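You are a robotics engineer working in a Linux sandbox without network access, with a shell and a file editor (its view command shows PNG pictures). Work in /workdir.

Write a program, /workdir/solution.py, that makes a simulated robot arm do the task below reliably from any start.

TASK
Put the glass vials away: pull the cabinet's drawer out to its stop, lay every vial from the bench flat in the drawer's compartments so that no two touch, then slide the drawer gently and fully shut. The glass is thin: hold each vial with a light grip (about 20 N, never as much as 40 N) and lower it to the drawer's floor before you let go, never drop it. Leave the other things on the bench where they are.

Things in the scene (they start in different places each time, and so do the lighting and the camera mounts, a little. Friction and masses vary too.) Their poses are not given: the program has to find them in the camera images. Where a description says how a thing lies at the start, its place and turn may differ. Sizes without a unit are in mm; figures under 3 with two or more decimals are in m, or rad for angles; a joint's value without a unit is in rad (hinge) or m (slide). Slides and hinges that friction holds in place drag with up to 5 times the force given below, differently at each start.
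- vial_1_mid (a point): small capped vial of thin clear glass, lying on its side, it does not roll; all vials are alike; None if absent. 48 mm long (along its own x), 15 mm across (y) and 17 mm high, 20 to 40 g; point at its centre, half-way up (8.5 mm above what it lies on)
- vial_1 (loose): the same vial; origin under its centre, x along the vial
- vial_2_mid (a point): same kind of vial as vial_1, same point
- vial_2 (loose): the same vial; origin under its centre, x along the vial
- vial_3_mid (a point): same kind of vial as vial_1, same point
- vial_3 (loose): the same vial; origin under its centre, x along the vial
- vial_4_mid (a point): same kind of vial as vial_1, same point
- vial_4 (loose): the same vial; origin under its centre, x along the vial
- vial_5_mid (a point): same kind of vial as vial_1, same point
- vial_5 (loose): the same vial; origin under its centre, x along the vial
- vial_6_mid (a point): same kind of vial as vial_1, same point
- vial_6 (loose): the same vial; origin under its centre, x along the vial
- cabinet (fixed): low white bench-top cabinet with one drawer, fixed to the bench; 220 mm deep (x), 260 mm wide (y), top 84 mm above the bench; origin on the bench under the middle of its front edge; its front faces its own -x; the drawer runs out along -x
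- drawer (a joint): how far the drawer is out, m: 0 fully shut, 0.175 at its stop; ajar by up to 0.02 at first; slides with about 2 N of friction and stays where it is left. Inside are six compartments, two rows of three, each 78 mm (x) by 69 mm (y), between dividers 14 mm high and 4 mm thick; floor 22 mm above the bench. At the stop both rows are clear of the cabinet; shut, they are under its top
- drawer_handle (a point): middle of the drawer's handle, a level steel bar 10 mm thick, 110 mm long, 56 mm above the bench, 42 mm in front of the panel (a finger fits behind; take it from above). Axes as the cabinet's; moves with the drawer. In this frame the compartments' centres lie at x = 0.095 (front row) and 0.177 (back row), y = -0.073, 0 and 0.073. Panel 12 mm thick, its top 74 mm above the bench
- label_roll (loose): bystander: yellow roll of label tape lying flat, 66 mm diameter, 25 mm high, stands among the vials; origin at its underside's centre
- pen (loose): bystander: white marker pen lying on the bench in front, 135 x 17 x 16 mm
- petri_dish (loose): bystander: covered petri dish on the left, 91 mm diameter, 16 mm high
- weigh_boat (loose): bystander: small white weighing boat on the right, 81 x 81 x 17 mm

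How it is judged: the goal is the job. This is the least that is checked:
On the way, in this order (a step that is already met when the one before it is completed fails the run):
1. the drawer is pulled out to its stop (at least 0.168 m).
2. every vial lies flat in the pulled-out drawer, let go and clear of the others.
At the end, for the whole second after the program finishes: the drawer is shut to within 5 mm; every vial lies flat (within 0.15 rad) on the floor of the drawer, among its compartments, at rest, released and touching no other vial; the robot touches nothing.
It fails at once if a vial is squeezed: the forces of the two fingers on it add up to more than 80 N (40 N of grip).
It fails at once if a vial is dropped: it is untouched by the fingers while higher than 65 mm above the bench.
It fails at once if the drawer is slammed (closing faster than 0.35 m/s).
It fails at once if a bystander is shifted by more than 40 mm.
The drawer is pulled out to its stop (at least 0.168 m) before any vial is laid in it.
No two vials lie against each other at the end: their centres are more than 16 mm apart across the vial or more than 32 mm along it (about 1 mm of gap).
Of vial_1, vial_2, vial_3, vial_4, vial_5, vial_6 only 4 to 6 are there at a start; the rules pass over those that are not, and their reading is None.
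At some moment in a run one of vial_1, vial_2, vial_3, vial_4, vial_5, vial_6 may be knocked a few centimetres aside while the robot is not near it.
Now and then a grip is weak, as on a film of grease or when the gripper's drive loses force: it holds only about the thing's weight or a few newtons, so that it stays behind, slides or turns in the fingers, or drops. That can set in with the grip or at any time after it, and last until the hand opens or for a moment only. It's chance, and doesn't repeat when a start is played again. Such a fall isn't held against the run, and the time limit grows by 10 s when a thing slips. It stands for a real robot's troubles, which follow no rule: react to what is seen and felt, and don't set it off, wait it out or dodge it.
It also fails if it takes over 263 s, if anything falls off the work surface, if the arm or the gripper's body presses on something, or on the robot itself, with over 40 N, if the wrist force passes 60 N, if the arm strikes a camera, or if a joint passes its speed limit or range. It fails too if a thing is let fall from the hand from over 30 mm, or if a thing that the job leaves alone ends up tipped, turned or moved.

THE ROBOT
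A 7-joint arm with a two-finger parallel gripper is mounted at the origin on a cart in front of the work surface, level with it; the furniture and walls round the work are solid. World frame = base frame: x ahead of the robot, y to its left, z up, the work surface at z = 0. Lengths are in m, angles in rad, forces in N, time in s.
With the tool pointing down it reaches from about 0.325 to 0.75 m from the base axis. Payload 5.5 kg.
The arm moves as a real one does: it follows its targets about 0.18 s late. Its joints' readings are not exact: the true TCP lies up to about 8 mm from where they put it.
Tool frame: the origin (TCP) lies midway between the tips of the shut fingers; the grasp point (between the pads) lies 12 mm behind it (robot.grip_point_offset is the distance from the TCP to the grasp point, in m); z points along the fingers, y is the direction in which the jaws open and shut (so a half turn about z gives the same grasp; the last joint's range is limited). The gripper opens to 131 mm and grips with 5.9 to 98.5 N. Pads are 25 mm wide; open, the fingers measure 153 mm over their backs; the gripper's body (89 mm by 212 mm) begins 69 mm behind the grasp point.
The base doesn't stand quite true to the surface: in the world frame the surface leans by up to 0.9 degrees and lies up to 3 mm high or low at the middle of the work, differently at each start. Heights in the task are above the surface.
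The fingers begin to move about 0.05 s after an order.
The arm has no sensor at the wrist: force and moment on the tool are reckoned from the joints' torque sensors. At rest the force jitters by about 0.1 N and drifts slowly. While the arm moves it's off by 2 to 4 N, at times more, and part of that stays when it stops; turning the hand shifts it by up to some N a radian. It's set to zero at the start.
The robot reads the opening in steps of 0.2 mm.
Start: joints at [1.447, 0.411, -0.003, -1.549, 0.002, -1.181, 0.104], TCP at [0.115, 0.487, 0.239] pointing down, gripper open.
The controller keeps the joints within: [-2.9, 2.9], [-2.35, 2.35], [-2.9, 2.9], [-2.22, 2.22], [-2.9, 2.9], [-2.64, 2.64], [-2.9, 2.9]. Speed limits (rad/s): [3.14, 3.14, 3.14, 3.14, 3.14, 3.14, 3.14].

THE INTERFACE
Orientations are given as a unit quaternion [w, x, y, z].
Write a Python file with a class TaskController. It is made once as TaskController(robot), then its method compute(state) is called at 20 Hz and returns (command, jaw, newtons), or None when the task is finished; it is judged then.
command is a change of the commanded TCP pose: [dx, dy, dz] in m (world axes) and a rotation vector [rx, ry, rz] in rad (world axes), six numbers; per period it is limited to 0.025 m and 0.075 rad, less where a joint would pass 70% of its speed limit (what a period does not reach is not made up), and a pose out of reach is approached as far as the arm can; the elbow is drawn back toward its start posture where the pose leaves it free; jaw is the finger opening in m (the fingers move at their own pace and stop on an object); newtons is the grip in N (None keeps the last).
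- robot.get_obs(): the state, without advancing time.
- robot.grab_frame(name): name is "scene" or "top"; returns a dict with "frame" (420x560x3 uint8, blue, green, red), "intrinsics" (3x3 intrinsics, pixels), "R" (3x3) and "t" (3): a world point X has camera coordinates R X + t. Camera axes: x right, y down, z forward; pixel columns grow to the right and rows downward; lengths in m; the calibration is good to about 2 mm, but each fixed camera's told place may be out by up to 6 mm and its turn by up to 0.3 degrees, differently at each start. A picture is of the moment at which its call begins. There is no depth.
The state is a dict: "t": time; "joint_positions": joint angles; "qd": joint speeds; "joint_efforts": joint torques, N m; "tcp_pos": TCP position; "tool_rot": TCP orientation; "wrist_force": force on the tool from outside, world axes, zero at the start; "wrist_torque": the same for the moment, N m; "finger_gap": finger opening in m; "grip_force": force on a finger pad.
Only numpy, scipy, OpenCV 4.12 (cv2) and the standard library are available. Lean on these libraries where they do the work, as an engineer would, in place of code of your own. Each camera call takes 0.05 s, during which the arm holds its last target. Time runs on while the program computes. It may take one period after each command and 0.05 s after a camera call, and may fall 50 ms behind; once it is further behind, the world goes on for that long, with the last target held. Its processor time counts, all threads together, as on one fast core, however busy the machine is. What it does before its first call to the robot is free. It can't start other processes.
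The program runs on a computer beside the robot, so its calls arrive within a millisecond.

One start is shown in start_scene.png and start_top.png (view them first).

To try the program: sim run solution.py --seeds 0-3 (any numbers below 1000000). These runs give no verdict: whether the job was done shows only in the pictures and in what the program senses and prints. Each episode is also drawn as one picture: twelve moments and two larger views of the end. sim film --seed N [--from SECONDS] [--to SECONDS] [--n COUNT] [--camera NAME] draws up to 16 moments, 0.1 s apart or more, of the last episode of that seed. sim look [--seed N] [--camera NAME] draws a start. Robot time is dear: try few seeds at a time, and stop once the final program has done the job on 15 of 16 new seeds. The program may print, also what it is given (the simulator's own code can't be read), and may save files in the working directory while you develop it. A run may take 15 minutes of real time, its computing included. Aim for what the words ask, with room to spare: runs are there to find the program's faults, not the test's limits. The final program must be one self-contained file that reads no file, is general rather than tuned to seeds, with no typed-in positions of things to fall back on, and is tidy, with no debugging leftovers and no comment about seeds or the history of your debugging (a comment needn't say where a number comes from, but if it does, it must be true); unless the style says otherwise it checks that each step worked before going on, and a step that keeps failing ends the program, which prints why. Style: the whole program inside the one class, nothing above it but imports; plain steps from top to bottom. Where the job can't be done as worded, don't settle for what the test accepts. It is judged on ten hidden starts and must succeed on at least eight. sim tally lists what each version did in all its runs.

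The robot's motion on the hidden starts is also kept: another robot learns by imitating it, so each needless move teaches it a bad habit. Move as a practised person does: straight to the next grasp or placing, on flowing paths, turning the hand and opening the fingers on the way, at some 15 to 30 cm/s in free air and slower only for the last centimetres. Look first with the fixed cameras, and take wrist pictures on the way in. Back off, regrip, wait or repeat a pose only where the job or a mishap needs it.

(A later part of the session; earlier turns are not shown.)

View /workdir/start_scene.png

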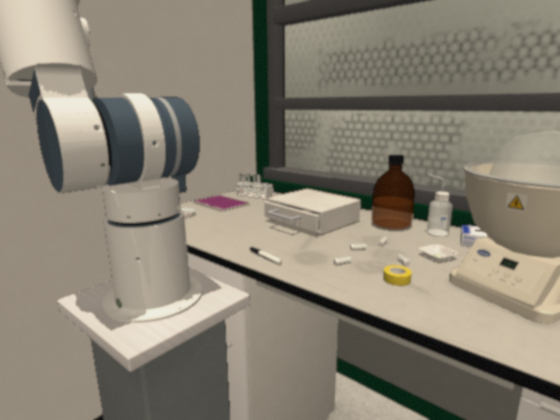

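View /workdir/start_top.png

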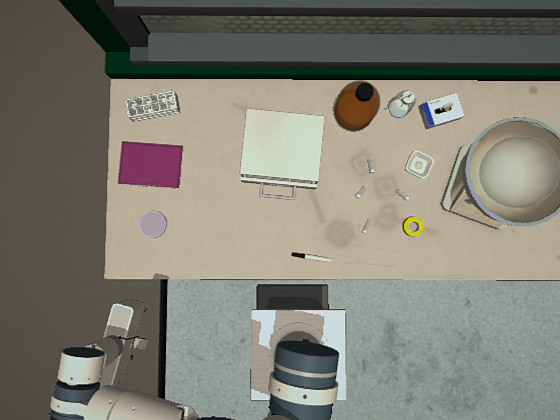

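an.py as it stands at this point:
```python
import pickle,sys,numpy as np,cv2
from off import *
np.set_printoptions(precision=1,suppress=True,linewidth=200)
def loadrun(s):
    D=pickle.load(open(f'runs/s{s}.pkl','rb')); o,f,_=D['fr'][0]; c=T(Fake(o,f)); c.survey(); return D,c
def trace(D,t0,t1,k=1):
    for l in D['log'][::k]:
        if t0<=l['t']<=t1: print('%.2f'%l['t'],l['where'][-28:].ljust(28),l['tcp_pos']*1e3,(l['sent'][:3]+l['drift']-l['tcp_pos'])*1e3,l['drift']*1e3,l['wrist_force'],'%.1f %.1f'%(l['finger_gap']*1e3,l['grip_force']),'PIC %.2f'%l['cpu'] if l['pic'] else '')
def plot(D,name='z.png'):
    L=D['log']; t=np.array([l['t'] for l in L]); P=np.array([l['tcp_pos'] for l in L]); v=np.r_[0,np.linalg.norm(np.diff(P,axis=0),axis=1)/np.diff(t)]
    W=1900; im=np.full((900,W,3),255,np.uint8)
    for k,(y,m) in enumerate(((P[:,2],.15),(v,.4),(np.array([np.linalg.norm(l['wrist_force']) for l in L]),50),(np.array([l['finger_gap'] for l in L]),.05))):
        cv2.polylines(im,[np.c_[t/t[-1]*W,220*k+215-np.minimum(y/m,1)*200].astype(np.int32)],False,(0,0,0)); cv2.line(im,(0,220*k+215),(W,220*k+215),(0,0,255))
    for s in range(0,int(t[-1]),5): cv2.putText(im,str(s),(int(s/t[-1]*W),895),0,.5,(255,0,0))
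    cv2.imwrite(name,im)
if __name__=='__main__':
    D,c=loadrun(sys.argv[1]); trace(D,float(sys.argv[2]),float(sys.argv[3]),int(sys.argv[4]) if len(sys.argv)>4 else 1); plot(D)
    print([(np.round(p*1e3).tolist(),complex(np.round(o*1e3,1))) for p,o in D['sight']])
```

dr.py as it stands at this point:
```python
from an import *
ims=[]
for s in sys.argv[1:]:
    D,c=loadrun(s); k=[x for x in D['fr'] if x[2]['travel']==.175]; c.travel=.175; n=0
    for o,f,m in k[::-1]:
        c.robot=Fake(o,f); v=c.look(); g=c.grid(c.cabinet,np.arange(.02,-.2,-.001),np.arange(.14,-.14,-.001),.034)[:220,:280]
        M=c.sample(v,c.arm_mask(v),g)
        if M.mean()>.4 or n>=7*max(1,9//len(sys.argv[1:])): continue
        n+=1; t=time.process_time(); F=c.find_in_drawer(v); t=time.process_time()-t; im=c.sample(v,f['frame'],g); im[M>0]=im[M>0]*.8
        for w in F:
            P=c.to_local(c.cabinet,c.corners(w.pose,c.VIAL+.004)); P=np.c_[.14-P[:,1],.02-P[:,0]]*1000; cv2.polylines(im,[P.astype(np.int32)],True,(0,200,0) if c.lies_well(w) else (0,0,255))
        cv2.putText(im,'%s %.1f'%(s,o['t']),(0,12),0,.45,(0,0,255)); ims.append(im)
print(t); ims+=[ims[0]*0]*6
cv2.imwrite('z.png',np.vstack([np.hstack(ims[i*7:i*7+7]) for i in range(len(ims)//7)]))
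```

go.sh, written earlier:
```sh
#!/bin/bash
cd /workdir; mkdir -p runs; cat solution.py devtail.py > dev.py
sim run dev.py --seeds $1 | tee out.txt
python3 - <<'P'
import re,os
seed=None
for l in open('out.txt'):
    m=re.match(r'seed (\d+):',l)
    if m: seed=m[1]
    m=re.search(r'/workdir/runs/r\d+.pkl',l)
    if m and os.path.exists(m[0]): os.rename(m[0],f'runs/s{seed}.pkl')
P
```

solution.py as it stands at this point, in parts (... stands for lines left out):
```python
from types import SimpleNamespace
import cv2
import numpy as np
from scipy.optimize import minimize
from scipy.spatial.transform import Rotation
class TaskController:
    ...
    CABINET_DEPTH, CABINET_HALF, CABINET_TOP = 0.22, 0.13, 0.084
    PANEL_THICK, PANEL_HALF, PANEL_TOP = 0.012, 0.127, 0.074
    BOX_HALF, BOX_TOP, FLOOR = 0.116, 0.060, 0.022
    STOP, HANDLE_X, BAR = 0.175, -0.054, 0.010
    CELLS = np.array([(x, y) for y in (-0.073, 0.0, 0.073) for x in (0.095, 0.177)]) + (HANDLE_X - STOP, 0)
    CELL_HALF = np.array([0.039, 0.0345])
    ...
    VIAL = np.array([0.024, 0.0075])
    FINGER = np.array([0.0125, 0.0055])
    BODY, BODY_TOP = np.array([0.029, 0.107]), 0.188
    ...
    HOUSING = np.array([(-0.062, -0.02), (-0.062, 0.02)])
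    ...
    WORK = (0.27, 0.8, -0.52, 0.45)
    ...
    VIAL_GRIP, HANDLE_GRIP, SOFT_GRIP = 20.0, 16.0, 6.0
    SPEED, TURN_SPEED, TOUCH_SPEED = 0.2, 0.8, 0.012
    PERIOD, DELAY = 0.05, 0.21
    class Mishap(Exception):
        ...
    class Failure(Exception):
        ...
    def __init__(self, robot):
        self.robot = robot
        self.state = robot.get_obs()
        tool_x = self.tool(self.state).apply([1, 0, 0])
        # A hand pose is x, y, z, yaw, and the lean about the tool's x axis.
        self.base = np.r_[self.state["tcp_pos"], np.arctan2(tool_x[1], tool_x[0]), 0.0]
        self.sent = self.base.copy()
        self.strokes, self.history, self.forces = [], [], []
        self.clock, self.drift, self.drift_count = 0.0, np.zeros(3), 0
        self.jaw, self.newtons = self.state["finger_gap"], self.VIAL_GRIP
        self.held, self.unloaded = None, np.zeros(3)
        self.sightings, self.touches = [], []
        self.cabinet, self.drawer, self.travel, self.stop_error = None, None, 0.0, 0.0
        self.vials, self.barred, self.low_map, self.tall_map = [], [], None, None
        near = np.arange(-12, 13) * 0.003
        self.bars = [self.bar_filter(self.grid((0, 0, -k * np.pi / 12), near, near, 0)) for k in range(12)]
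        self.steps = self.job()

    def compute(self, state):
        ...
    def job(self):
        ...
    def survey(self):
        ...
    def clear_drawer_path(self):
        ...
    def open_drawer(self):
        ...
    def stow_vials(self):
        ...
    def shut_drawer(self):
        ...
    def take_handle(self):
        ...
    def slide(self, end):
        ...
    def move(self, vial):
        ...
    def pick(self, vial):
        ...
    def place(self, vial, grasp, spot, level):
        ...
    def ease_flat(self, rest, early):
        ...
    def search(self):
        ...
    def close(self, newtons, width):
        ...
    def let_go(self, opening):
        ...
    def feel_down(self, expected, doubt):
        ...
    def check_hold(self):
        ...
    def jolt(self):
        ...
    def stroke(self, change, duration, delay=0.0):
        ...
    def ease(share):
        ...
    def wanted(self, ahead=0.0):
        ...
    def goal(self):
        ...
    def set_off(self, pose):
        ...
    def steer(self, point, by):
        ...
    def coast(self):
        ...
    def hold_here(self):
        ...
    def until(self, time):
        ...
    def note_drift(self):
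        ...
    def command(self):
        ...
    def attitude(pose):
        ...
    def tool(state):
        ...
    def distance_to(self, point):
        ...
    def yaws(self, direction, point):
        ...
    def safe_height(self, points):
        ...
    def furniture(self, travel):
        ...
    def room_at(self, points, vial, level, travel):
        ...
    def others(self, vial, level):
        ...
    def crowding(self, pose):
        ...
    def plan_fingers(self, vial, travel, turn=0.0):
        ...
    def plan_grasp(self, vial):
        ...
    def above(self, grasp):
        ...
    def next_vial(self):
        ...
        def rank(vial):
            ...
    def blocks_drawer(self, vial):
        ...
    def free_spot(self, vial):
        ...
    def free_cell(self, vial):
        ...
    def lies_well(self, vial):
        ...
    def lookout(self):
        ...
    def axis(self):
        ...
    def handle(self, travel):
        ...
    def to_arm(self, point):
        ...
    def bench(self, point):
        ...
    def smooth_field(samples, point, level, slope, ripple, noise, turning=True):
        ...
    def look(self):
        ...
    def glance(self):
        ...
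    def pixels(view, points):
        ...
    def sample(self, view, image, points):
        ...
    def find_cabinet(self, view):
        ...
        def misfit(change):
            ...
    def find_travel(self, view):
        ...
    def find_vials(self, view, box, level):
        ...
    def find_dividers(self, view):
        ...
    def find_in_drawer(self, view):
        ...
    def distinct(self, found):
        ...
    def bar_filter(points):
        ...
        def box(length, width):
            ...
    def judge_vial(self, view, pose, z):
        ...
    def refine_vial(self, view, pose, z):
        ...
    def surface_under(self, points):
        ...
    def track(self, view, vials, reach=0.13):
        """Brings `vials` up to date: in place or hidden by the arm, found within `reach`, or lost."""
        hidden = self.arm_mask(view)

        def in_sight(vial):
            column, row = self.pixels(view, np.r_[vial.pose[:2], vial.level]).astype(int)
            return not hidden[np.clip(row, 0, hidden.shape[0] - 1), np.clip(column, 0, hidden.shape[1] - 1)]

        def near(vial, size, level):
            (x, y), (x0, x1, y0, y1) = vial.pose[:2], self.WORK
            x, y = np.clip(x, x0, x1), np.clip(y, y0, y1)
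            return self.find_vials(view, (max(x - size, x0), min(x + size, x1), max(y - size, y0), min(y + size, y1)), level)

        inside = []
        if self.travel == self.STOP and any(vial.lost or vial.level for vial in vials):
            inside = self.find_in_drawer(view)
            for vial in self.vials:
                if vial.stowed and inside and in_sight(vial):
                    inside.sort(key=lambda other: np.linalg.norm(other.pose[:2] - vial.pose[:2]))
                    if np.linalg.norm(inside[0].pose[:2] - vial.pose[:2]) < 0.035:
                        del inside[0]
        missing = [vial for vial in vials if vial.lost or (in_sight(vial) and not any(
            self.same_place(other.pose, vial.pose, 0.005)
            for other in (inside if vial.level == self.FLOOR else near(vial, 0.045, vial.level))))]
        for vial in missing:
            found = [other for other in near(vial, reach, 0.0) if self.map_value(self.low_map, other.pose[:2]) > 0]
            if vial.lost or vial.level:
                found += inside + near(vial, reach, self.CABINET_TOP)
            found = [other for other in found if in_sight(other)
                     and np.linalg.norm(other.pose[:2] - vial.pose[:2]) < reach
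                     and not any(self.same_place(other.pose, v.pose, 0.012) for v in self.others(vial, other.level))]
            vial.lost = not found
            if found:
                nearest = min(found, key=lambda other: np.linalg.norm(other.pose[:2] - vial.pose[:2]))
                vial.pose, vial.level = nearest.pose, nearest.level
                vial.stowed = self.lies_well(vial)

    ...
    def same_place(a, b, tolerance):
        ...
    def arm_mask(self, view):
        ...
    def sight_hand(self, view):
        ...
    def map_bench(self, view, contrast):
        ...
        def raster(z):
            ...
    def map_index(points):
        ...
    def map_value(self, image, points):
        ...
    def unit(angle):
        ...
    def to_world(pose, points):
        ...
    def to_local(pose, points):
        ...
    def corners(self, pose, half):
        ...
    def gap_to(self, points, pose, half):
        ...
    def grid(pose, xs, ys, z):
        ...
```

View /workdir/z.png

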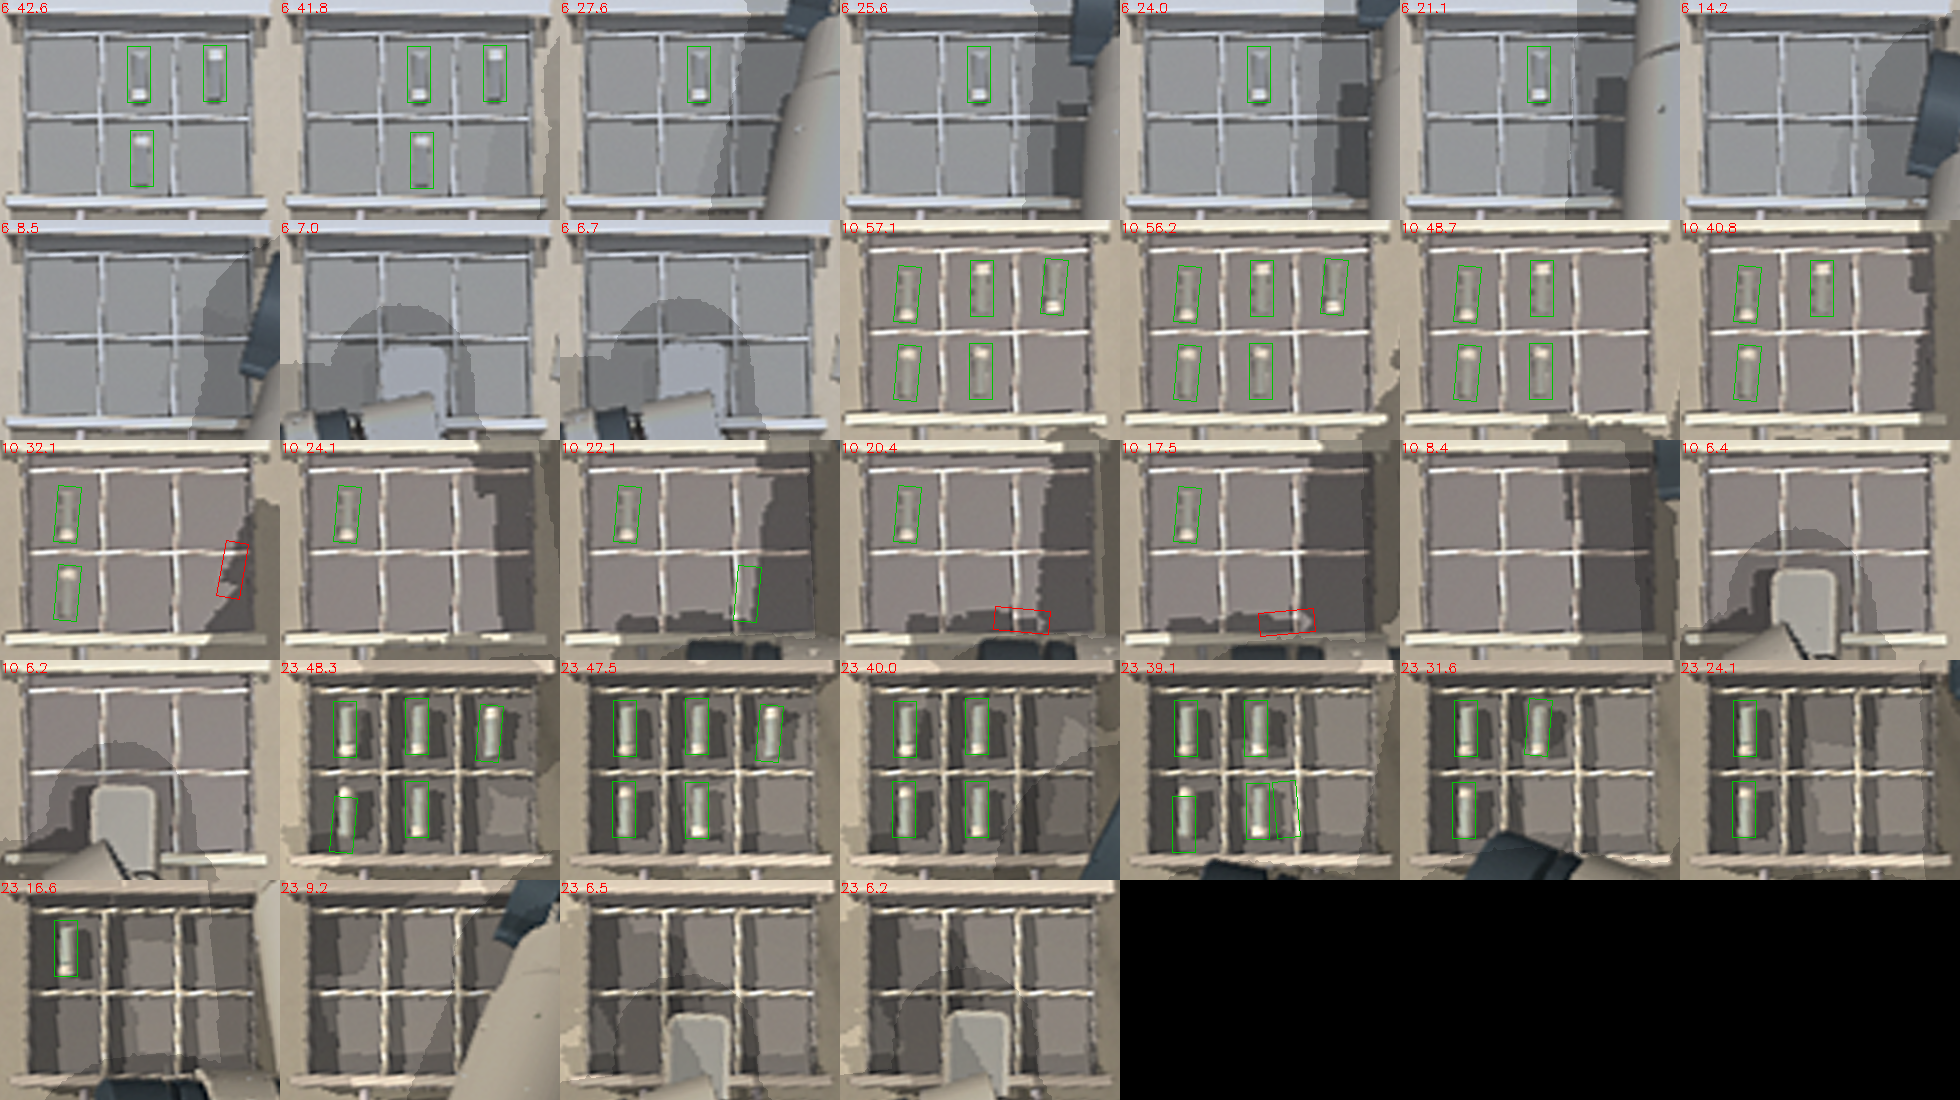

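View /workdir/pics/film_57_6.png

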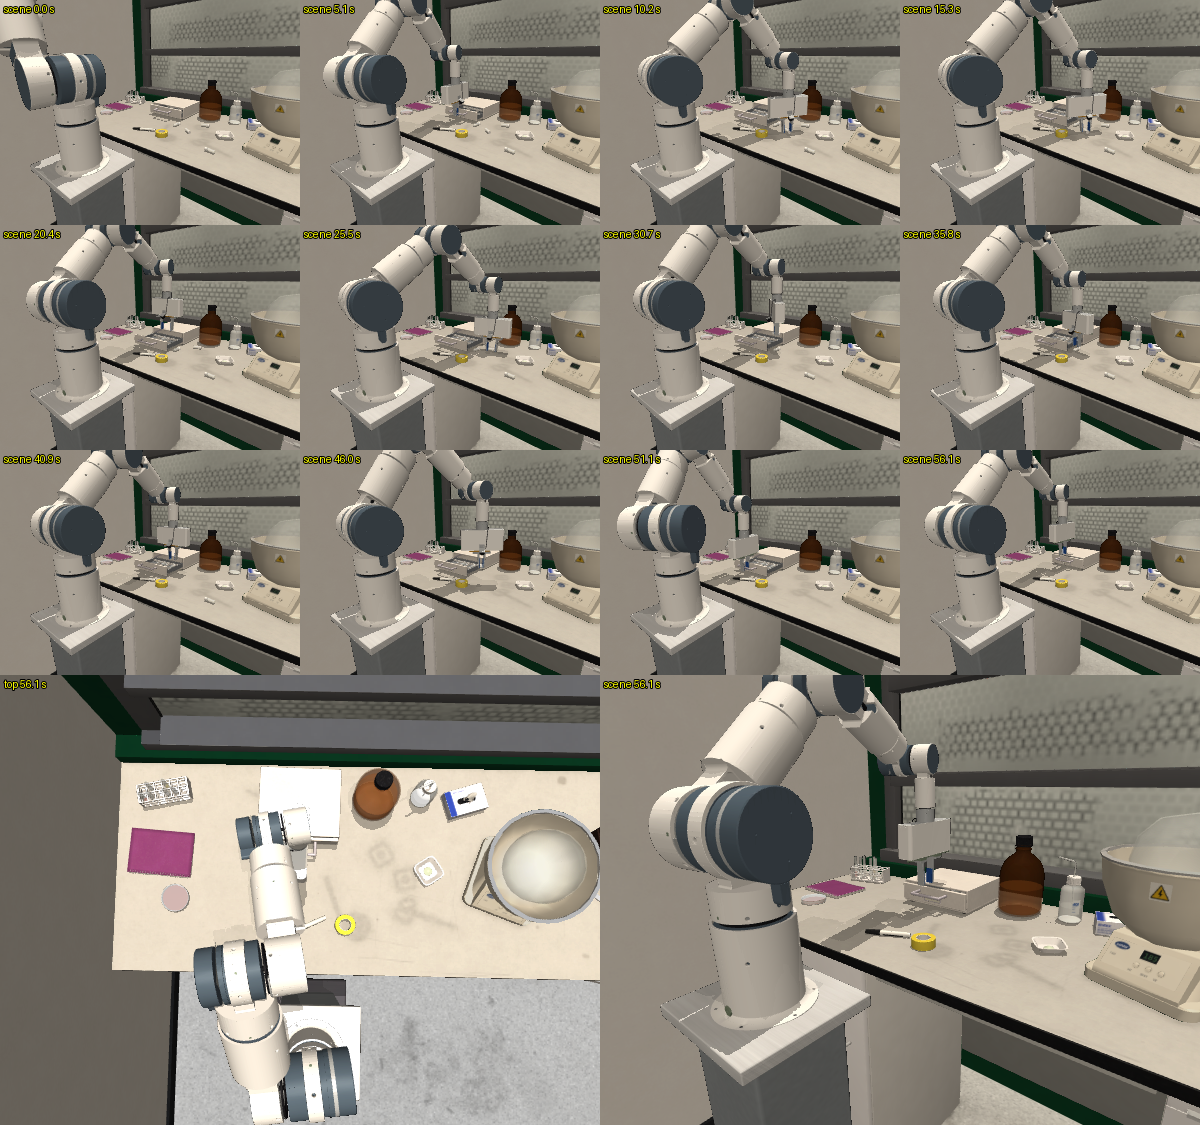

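```bash
cd /workdir && python3 - <<'P'
s=open('solution.py').read()
def rep(a,b,n=1):
    global s
    assert s.count(a)==n,(a,s.count(a))
    s=s.replace(a,b)
rep('''        self.vials, self.barred, self.low_map, self.tall_map = [], [], None, None
''','''        self.vials, self.barred, self.seen_inside = [], [], []
        self.low_map, self.tall_map = None, None
''')
rep('''        missing = [vial for vial in vials if vial.lost or''','''        # The edge of the arm's shadow can pass for a vial in the drawer, but hardly in two pictures running.
        sure = [a for a in inside if any(self.same_place(a.pose, b.pose, 0.008) for b in self.seen_inside)]
        self.seen_inside = inside
        missing = [vial for vial in vials if vial.lost or''')
rep("found += inside + near","found += sure + near")
open('solution.py','w').write(s)
P
cat > inj.py <<'P'

_B2=TaskController
class TaskController(_B2):
    n=0
    PLAN=PLANHERE
    def place(s,vial,grasp,spot,level):
        k=None
        if level==s.FLOOR and vial.tries==1:
            s.n+=1; k=s.PLAN.get(s.n)
        if k is None: return (yield from super().place(vial,grasp,spot,level))
        x,y,a,z=k; p=s.to_arm(s.to_world(s.cabinet,[x,y])); yaw=s.yaws(s.cabinet[2]+a,p)[0]
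        _,over,down=s.set_off([*p,s.bench(p)[0]+z+0.014,yaw,0])
        yield from s.until(down)
        yield from s.until(s.stroke([0,0,-0.008,0,0],.5)+.3)
        s.jaw=0.03
        for _ in range(10): yield
        raise s.Mishap('INJECTED %s'%(k,))
P
cat > goi.sh <<'P'
#!/bin/bash
cd /workdir; cp devtail.py devtail.bak; sed "s/PLANHERE/$2/" inj.py >> devtail.py; ./go.sh $1; mv devtail.bak devtail.py
P
chmod +x goi.sh; export OMP_NUM_THREADS=1; ./goi.sh 32 '{2:(-0.101,0.0,0,0.036),3:(-0.134,-0.030,1.1,0.036),4:(0.03,-0.06,0.5,0.084),5:(-0.12,-0.085,0.6,0.03)}'
```

```text
seed 32: ran (86.13 s, 0.47 s of it while the program computed)
  peaks (forces smoothed over 0.04 s; joint_speed as a share of its limit): {'wrist_N': 30.04, 'joint_speed': 0.47}
  printed:
    22.65 INJECTED (-0.101, 0.0, 0, 0.036)
    34.85 INJECTED (-0.134, -0.03, 1.1, 0.036)
    47.25 INJECTED (0.03, -0.06, 0.5, 0.084)
    59.64 INJECTED (-0.12, -0.085, 0.6, 0.03)
    82.72 A vial is out of sight or reach; looking under where the drawer was.
    84.62 Stopped: a vial is nowhere to be seen
    84.62 /workdir/runs/r1799226150877.pkl stop_error -1.2 touch [0.8, 7.5, 3.1, 2.0, 2.8, 0.2, 1.4] sight 8
seed 32 drawn, picture: /workdir/pics/film_58_32.png
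1 run
```

```bash
cd /workdir && export OMP_NUM_THREADS=1; python3 - <<'P'
from an import *
D,c=loadrun(32)
w=None
for l in D['log']:
    k='/'.join(l['where'].split('/')[:4]).replace('/until','').replace('/glance','')
    if k!=w: print('%.1f'%l['t'],k,l['tcp_pos']*1e3,'%.1f'%(l['finger_gap']*1e3)); w=k
for o,f,m in D['fr']:
    print('%.1f'%o['t'],[(np.round(c.to_local(c.cabinet,v['pose'][:2])*1e3).astype(int).tolist(),'S'*v['stowed']+'L'*v['lost']+str(int(v['level']*1e3))) for v in m['vials']])
P
python3 dr.py 32
```

View /workdir/z.png

```text
0.0  [113.7 486.  234.9] 131.2
0.2 open_drawer/take_handle [113.8 486.1 235. ] 131.2
3.1 open_drawer/take_handle/close [492.4 238.5  40.7] 36.1
3.4 open_drawer/slide [492.  238.6  40.1] 9.8
5.7 open_drawer/let_go [329.7 243.2  40. ] 9.8
6.0 stow_vials/move/pick [326.7 243.2  40.1] 31.8
8.6 stow_vials/move/pick/feel_down [ 464.2 -107.7   53. ] 37.0
10.2 stow_vials/move/pick [ 463.6 -107.8    0.8] 37.0
10.2 stow_vials/move/pick/close [ 463.7 -107.8    0.8] 37.0
10.5 stow_vials/move/place/place [ 465.7 -108.2    4. ] 14.8
14.3 stow_vials/move/pick [508.6 311.   31.2] 24.6
17.1 stow_vials/move/pick/feel_down [ 656.8 -116.3   57.9] 37.0
18.4 stow_vials/move/pick [ 655.9 -119.7    3.1] 37.0
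18.5 stow_vials/move/pick/close [ 655.9 -119.7    3.1] 37.0
18.8 stow_vials/move/place [ 655.6 -119.3    3.9] 14.8
22.6 stow_vials/move/let_go [457.8 239.6  47.5] 30.1
22.8 stow_vials/move/search [457.9 239.7  47.7] 34.2
25.7 stow_vials/move/pick [337.4 441.1 110.1] 38.0
29.3 stow_vials/move/pick/feel_down [ 547.6 -188.8   53.6] 37.0
30.6 stow_vials/move/pick [ 545.8 -189.8    2. ] 37.0
30.6 stow_vials/move/pick/close [ 545.8 -189.8    2. ] 37.0
30.9 stow_vials/move/place [ 545.  -189.1    2.2] 14.8
34.9 stow_vials/move/let_go [423.3 210.2  45.6] 30.1
35.0 stow_vials/move/search [423.8 210.5  46.3] 34.2
37.5 stow_vials/move/pick [337.3 441.3 110. ] 38.0
41.6 stow_vials/move/pick/feel_down [ 670.9 -226.    56.5] 37.0
43.0 stow_vials/move/pick [ 668.  -225.6    2.8] 37.0
43.0 stow_vials/move/pick/close [ 668.  -225.6    2.7] 37.0
43.3 stow_vials/move/place [ 668.4 -225.7    2.7] 14.8
47.2 stow_vials/move/let_go [586.4 176.4  96.1] 30.1
47.4 stow_vials/move/search [586.3 176.4  96. ] 34.2
49.9 stow_vials/move/pick [337.5 441.2 110. ] 38.0
53.9 stow_vials/move/pick/feel_down [ 356.8 -280.7   51.2] 37.0
55.2 stow_vials/move/pick [ 355.  -280.7    0.2] 37.0
55.3 stow_vials/move/pick/close [ 355.  -280.8    0.1] 37.0
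55.5 stow_vials/move/place [ 353.9 -281.     0.8] 14.8
59.6 stow_vials/move/let_go [437.3 156.3  40.7] 29.9
59.7 stow_vials/move/search [436.8 157.4  40.5] 34.2
62.3 stow_vials/move/pick [337.4 441.2 110. ] 37.8
66.7 stow_vials/move/pick/feel_down [ 456.3 -359.    55.7] 37.0
68.0 stow_vials/move/pick [ 454.8 -358.7    1.4] 37.0
68.1 stow_vials/move/pick/close [ 454.8 -358.7    1.3] 37.0
68.3 stow_vials/move/place/place [ 454.7 -358.8    1.3] 14.8
74.0 stow_vials/search [427.3 308.8  22.8] 24.4
77.3 shut_drawer/take_handle [337.3 441.2 109.9] 27.0
79.0 shut_drawer/take_handle/close [330.2 243.4  42.1] 36.1
79.3 shut_drawer/slide [329.8 242.3  41.6] 9.8
81.7 shut_drawer/let_go [505.2 237.3  42.8] 9.8
81.9 shut_drawer [509.8 237.6  43.2] 31.8
82.7 clear_drawer_path/search [505.1 236.3 107. ] 36.1
84.6  [337.7 440.7 110. ] 36.1
0.0 [([-4, -428], '0'), ([-192, -523], '0'), ([-87, -348], '0'), ([-90, -599], '0'), ([105, -355], '0'), ([122, -461], '0')]
1.8 [([-4, -428], '0'), ([-192, -523], '0'), ([-87, -348], '0'), ([-90, -599], '0'), ([105, -355], '0'), ([122, -461], '0')]
5.7 [([-4, -428], '0'), ([-192, -523], '0'), ([-87, -348], '0'), ([-90, -599], '0'), ([105, -355], '0'), ([122, -461], '0')]
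6.0 [([-4, -428], '0'), ([-192, -523], '0'), ([-87, -348], '0'), ([-90, -599], '0'), ([105, -355], '0'), ([122, -461], '0')]
7.3 [([-4, -428], '0'), ([-192, -523], '0'), ([-87, -348], '0'), ([-90, -599], '0'), ([105, -355], '0'), ([122, -461], '0')]
8.3 [([-4, -428], '0'), ([-192, -523], '0'), ([-87, -348], '0'), ([-90, -599], '0'), ([105, -355], '0'), ([122, -461], '0')]
12.8 [([-4, -428], '0'), ([-192, -523], '0'), ([-87, -348], '0'), ([-90, -599], '0'), ([105, -355], '0'), ([122, -461], '0')]
14.3 [([-4, -428], '0'), ([-192, -523], '0'), ([-52, 73], 'S22'), ([-90, -599], '0'), ([105, -355], '0'), ([122, -461], '0')]
15.9 [([-4, -428], '0'), ([-192, -523], '0'), ([-52, 73], 'S22'), ([-90, -599], '0'), ([105, -355], '0'), ([122, -461], '0')]
16.8 [([-4, -428], '0'), ([-192, -523], '0'), ([-52, 73], 'S22'), ([-90, -599], '0'), ([105, -355], '0'), ([122, -461], '0')]
23.3 [([-4, -428], '0'), ([-192, -523], '0'), ([-52, 73], 'S22'), ([-90, -599], '0'), ([-102, -7], 'L0'), ([122, -461], '0')]
23.9 [([-4, -428], '0'), ([-192, -523], '0'), ([-52, 73], 'S22'), ([-90, -599], '0'), ([-102, -7], 'L0'), ([122, -461], '0')]
24.5 [([-4, -428], '0'), ([-192, -523], '0'), ([-52, 73], 'S22'), ([-90, -599], '0'), ([-102, -7], 'L0'), ([122, -461], '0')]
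25.1 [([-4, -428], '0'), ([-192, -523], '0'), ([-52, 73], 'S22'), ([-90, -599], '0'), ([-102, -7], 'L0'), ([122, -461], '0')]
25.7 [([-4, -428], '0'), ([-192, -523], '0'), ([-52, 73], 'S22'), ([-90, -599], '0'), ([-151, 9], 'S22'), ([122, -461], '0')]
25.8 [([-4, -428], '0'), ([-192, -523], '0'), ([-52, 73], 'S22'), ([-90, -599], '0'), ([-151, 9], 'S22'), ([122, -461], '0')]
28.0 [([-4, -428], '0'), ([-192, -523], '0'), ([-52, 73], 'S22'), ([-90, -599], '0'), ([-151, 9], 'S22'), ([122, -461], '0')]
29.1 [([-4, -428], '0'), ([-192, -523], '0'), ([-52, 73], 'S22'), ([-90, -599], '0'), ([-151, 9], 'S22'), ([122, -461], '0')]
35.5 [([-135, -38], 'L0'), ([-192, -523], '0'), ([-52, 73], 'S22'), ([-90, -599], '0'), ([-151, 9], 'S22'), ([122, -461], '0')]
36.2 [([-135, -38], 'L0'), ([-192, -523], '0'), ([-52, 73], 'S22'), ([-90, -599], '0'), ([-151, 9], 'S22'), ([122, -461], '0')]
36.9 [([-135, -38], 'L0'), ([-192, -523], '0'), ([-52, 73], 'S22'), ([-90, -599], '0'), ([-151, 9], 'S22'), ([122, -461], '0')]
37.5 [([-135, -38], 'L0'), ([-192, -523], '0'), ([-52, 73], 'S22'), ([-90, -599], '0'), ([-151, 9], 'S22'), ([122, -461], '0')]
37.5 [([-135, -38], 'L0'), ([-192, -523], '0'), ([-52, 73], 'S22'), ([-90, -599], '0'), ([-151, 9], 'S22'), ([122, -461], '0')]
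37.6 [([-135, -38], 'L0'), ([-192, -523], '0'), ([-52, 73], 'S22'), ([-90, -599], '0'), ([-151, 9], 'S22'), ([122, -461], '0')]
40.2 [([-135, -38], 'L0'), ([-192, -523], '0'), ([-52, 73], 'S22'), ([-90, -599], '0'), ([-151, 9], 'S22'), ([122, -461], '0')]
41.4 [([-135, -38], 'L0'), ([-192, -523], '0'), ([-52, 73], 'S22'), ([-90, -599], '0'), ([-151, 9], 'S22'), ([122, -461], '0')]
48.0 [([-135, -38], 'L0'), ([-192, -523], '0'), ([-52, 73], 'S22'), ([-90, -599], '0'), ([-151, 9], 'S22'), ([29, -66], 'L0')]
48.6 [([-135, -38], 'L0'), ([-192, -523], '0'), ([-52, 73], 'S22'), ([-90, -599], '0'), ([-151, 9], 'S22'), ([29, -66], 'L0')]
49.2 [([-135, -38], 'L0'), ([-192, -523], '0'), ([-52, 73], 'S22'), ([-90, -599], '0'), ([-151, 9], 'S22'), ([29, -66], 'L0')]
49.9 [([-135, -38], 'L0'), ([-192, -523], '0'), ([-52, 73], 'S22'), ([-90, -599], '0'), ([-151, 9], 'S22'), ([29, -66], 'L0')]
50.0 [([-135, -38], 'L0'), ([-192, -523], '0'), ([-52, 73], 'S22'), ([-90, -599], '0'), ([-151, 9], 'S22'), ([29, -66], 'L0')]
50.1 [([-135, -38], 'L0'), ([-192, -523], '0'), ([-52, 73], 'S22'), ([-90, -599], '0'), ([-151, 9], 'S22'), ([29, -66], 'L0')]
52.6 [([-135, -38], 'L0'), ([-192, -523], '0'), ([-52, 73], 'S22'), ([-90, -599], '0'), ([-151, 9], 'S22'), ([29, -66], 'L0')]
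53.7 [([-135, -38], 'L0'), ([-192, -523], '0'), ([-52, 73], 'S22'), ([-90, -599], '0'), ([-151, 9], 'S22'), ([29, -66], 'L0')]
60.3 [([-135, -38], 'L0'), ([-119, -91], 'L0'), ([-52, 73], 'S22'), ([-90, -599], '0'), ([-151, 9], 'S22'), ([29, -66], 'L0')]
61.0 [([-135, -38], 'L0'), ([-119, -91], 'L0'), ([-52, 73], 'S22'), ([-90, -599], '0'), ([-151, 9], 'S22'), ([29, -66], 'L0')]
61.6 [([-119, -87], 'S22'), ([-119, -91], 'L0'), ([-52, 73], 'S22'), ([-90, -599], '0'), ([-151, 9], 'S22'), ([29, -66], 'L0')]
62.3 [([-119, -87], 'S22'), ([-119, -91], 'L0'), ([-52, 73], 'S22'), ([-90, -599], '0'), ([-151, 9], 'S22'), ([29, -66], 'L0')]
62.3 [([-119, -87], 'S22'), ([-119, -91], 'L0'), ([-52, 73], 'S22'), ([-90, -599], '0'), ([-151, 9], 'S22'), ([29, -66], 'L0')]
62.5 [([-119, -87], 'S22'), ([-119, -91], 'L0'), ([-52, 73], 'S22'), ([-90, -599], '0'), ([-151, 9], 'S22'), ([29, -66], 'L0')]
65.3 [([-119, -87], 'S22'), ([-119, -91], 'L0'), ([-52, 73], 'S22'), ([-90, -599], '0'), ([-151, 9], 'S22'), ([29, -66], 'L0')]
66.5 [([-119, -87], 'S22'), ([-119, -91], 'L0'), ([-52, 73], 'S22'), ([-90, -599], '0'), ([-151, 9], 'S22'), ([29, -66], 'L0')]
71.8 [([-119, -87], 'S22'), ([-119, -91], 'L0'), ([-52, 73], 'S22'), ([-90, -599], '0'), ([-151, 9], 'S22'), ([29, -66], 'L0')]
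74.0 [([-119, -87], 'S22'), ([-119, -91], 'L0'), ([-52, 73], 'S22'), ([-134, 73], 'S22'), ([-151, 9], 'S22'), ([29, -66], 'L0')]
74.7 [([-119, -87], 'S22'), ([-119, -91], 'L0'), ([-52, 73], 'S22'), ([-134, 73], 'S22'), ([-151, 9], 'S22'), ([29, -66], 'L0')]
75.3 [([-119, -87], 'S22'), ([-119, -91], 'L0'), ([-52, 73], 'S22'), ([-134, 73], 'S22'), ([-151, 9], 'S22'), ([29, -66], 'L0')]
76.0 [([-119, -87], 'S22'), ([-119, -91], 'L0'), ([-52, 73], 'S22'), ([-134, 73], 'S22'), ([-151, 9], 'S22'), ([29, -66], 'L0')]
76.6 [([-119, -87], 'S22'), ([-119, -91], 'L0'), ([-52, 73], 'S22'), ([-134, 73], 'S22'), ([-151, 9], 'S22'), ([29, -66], 'L0')]
77.3 [([-119, -87], 'S22'), ([-119, -91], 'L0'), ([-52, 73], 'S22'), ([-134, 73], 'S22'), ([-151, 9], 'S22'), ([29, -66], 'L0')]
77.3 [([-119, -87], 'S22'), ([-119, -91], 'L0'), ([-52, 73], 'S22'), ([-134, 73], 'S22'), ([-151, 9], 'S22'), ([29, -66], 'L0')]
83.3 [([-119, -87], 'S22'), ([-119, -91], 'L0'), ([-52, 73], 'S22'), ([-134, 73], 'S22'), ([-151, 9], 'S22'), ([29, -66], 'L0')]
84.0 [([-119, -87], 'S22'), ([-119, -91], 'L0'), ([-52, 73], 'S22'), ([-134, 73], 'S22'), ([-151, 9], 'S22'), ([29, -66], 'L0')]
84.6 [([-119, -87], 'S22'), ([-119, -91], 'L0'), ([-52, 73], 'S22'), ([-134, 73], 'S22'), ([-151, 9], 'S22'), ([29, -66], 'L0')]
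84.7 [([-119, -87], 'S22'), ([-119, -91], 'L0'), ([-52, 73], 'S22'), ([-134, 73], 'S22'), ([-151, 9], 'S22'), ([29, -66], 'L0')]
0.014417289000000277
```

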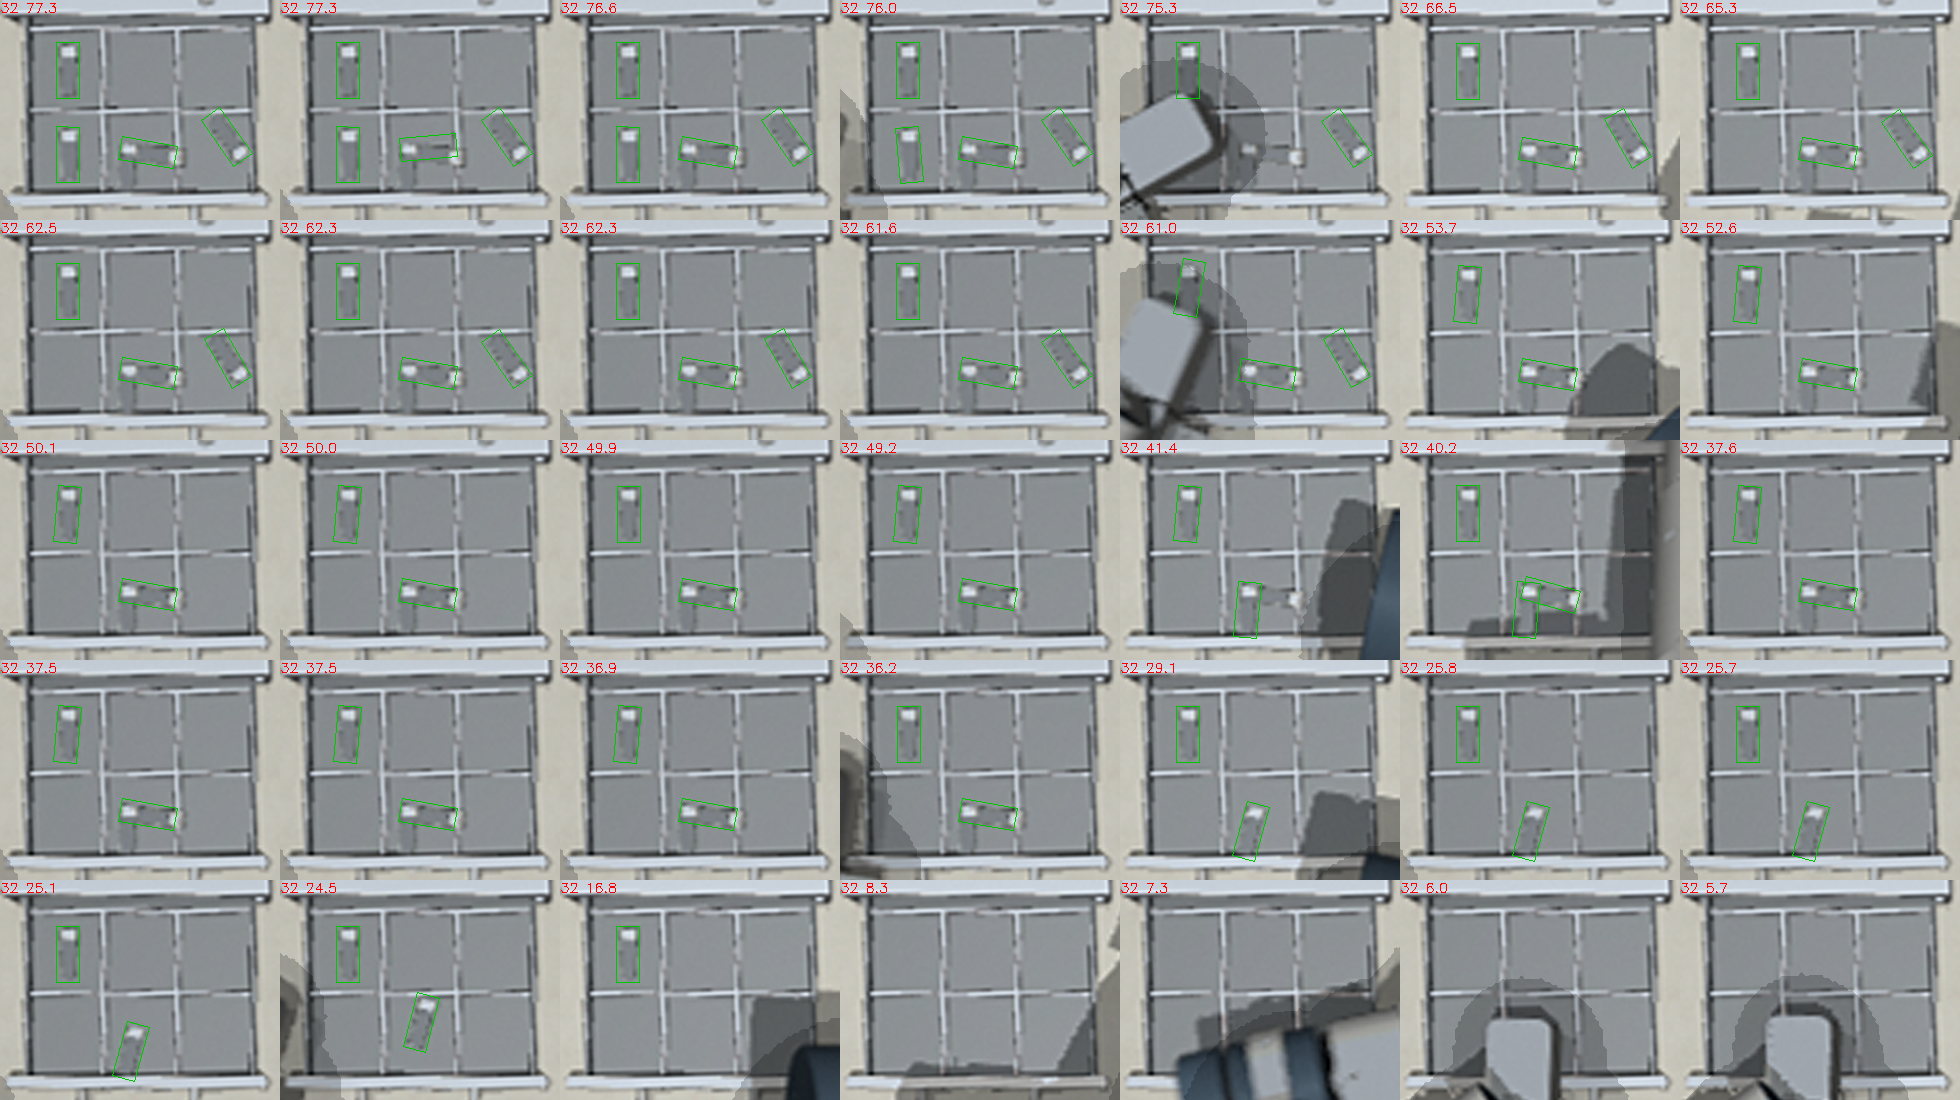

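```bash
cd /workdir && export OMP_NUM_THREADS=1; python3 - <<'P'
from an import *
D,c=loadrun(32); c.travel=.175; ims=[]
for o,f,m in D['fr']:
    if round(o['t'],1) in (49.9,62.3,84.6):
        c.robot=Fake(o,f); v=c.look(); g=c.grid(c.cabinet,np.arange(.12,-.2,-.0007),np.arange(.14,-.14,-.0007),.096)
        t=c.sample(v,v.tint,g); l=c.sample(v,v.light,g)
        ims.append(np.hstack([c.sample(v,f['frame'],g)]+[cv2.cvtColor(np.clip(x,0,255).astype(np.uint8),8) for x in ((t-np.median(t[:100]))*1500+128,(l-np.median(l[:100]))*600+128)]))
        print(o['t'],c.find_vials(v,(.5,.8,0,.4),.084), f['frame'][tuple(c.pixels(v,g[30,200]).astype(int)[::-1])])
cv2.imwrite('z.png',np.vstack(ims[::3]))
P
```

View /workdir/z.png

```text
49.9 [] [211 202 194]
62.2917 [] [212 204 195]
62.3417 [] [212 203 194]
84.625 [] [209 200 192]
```

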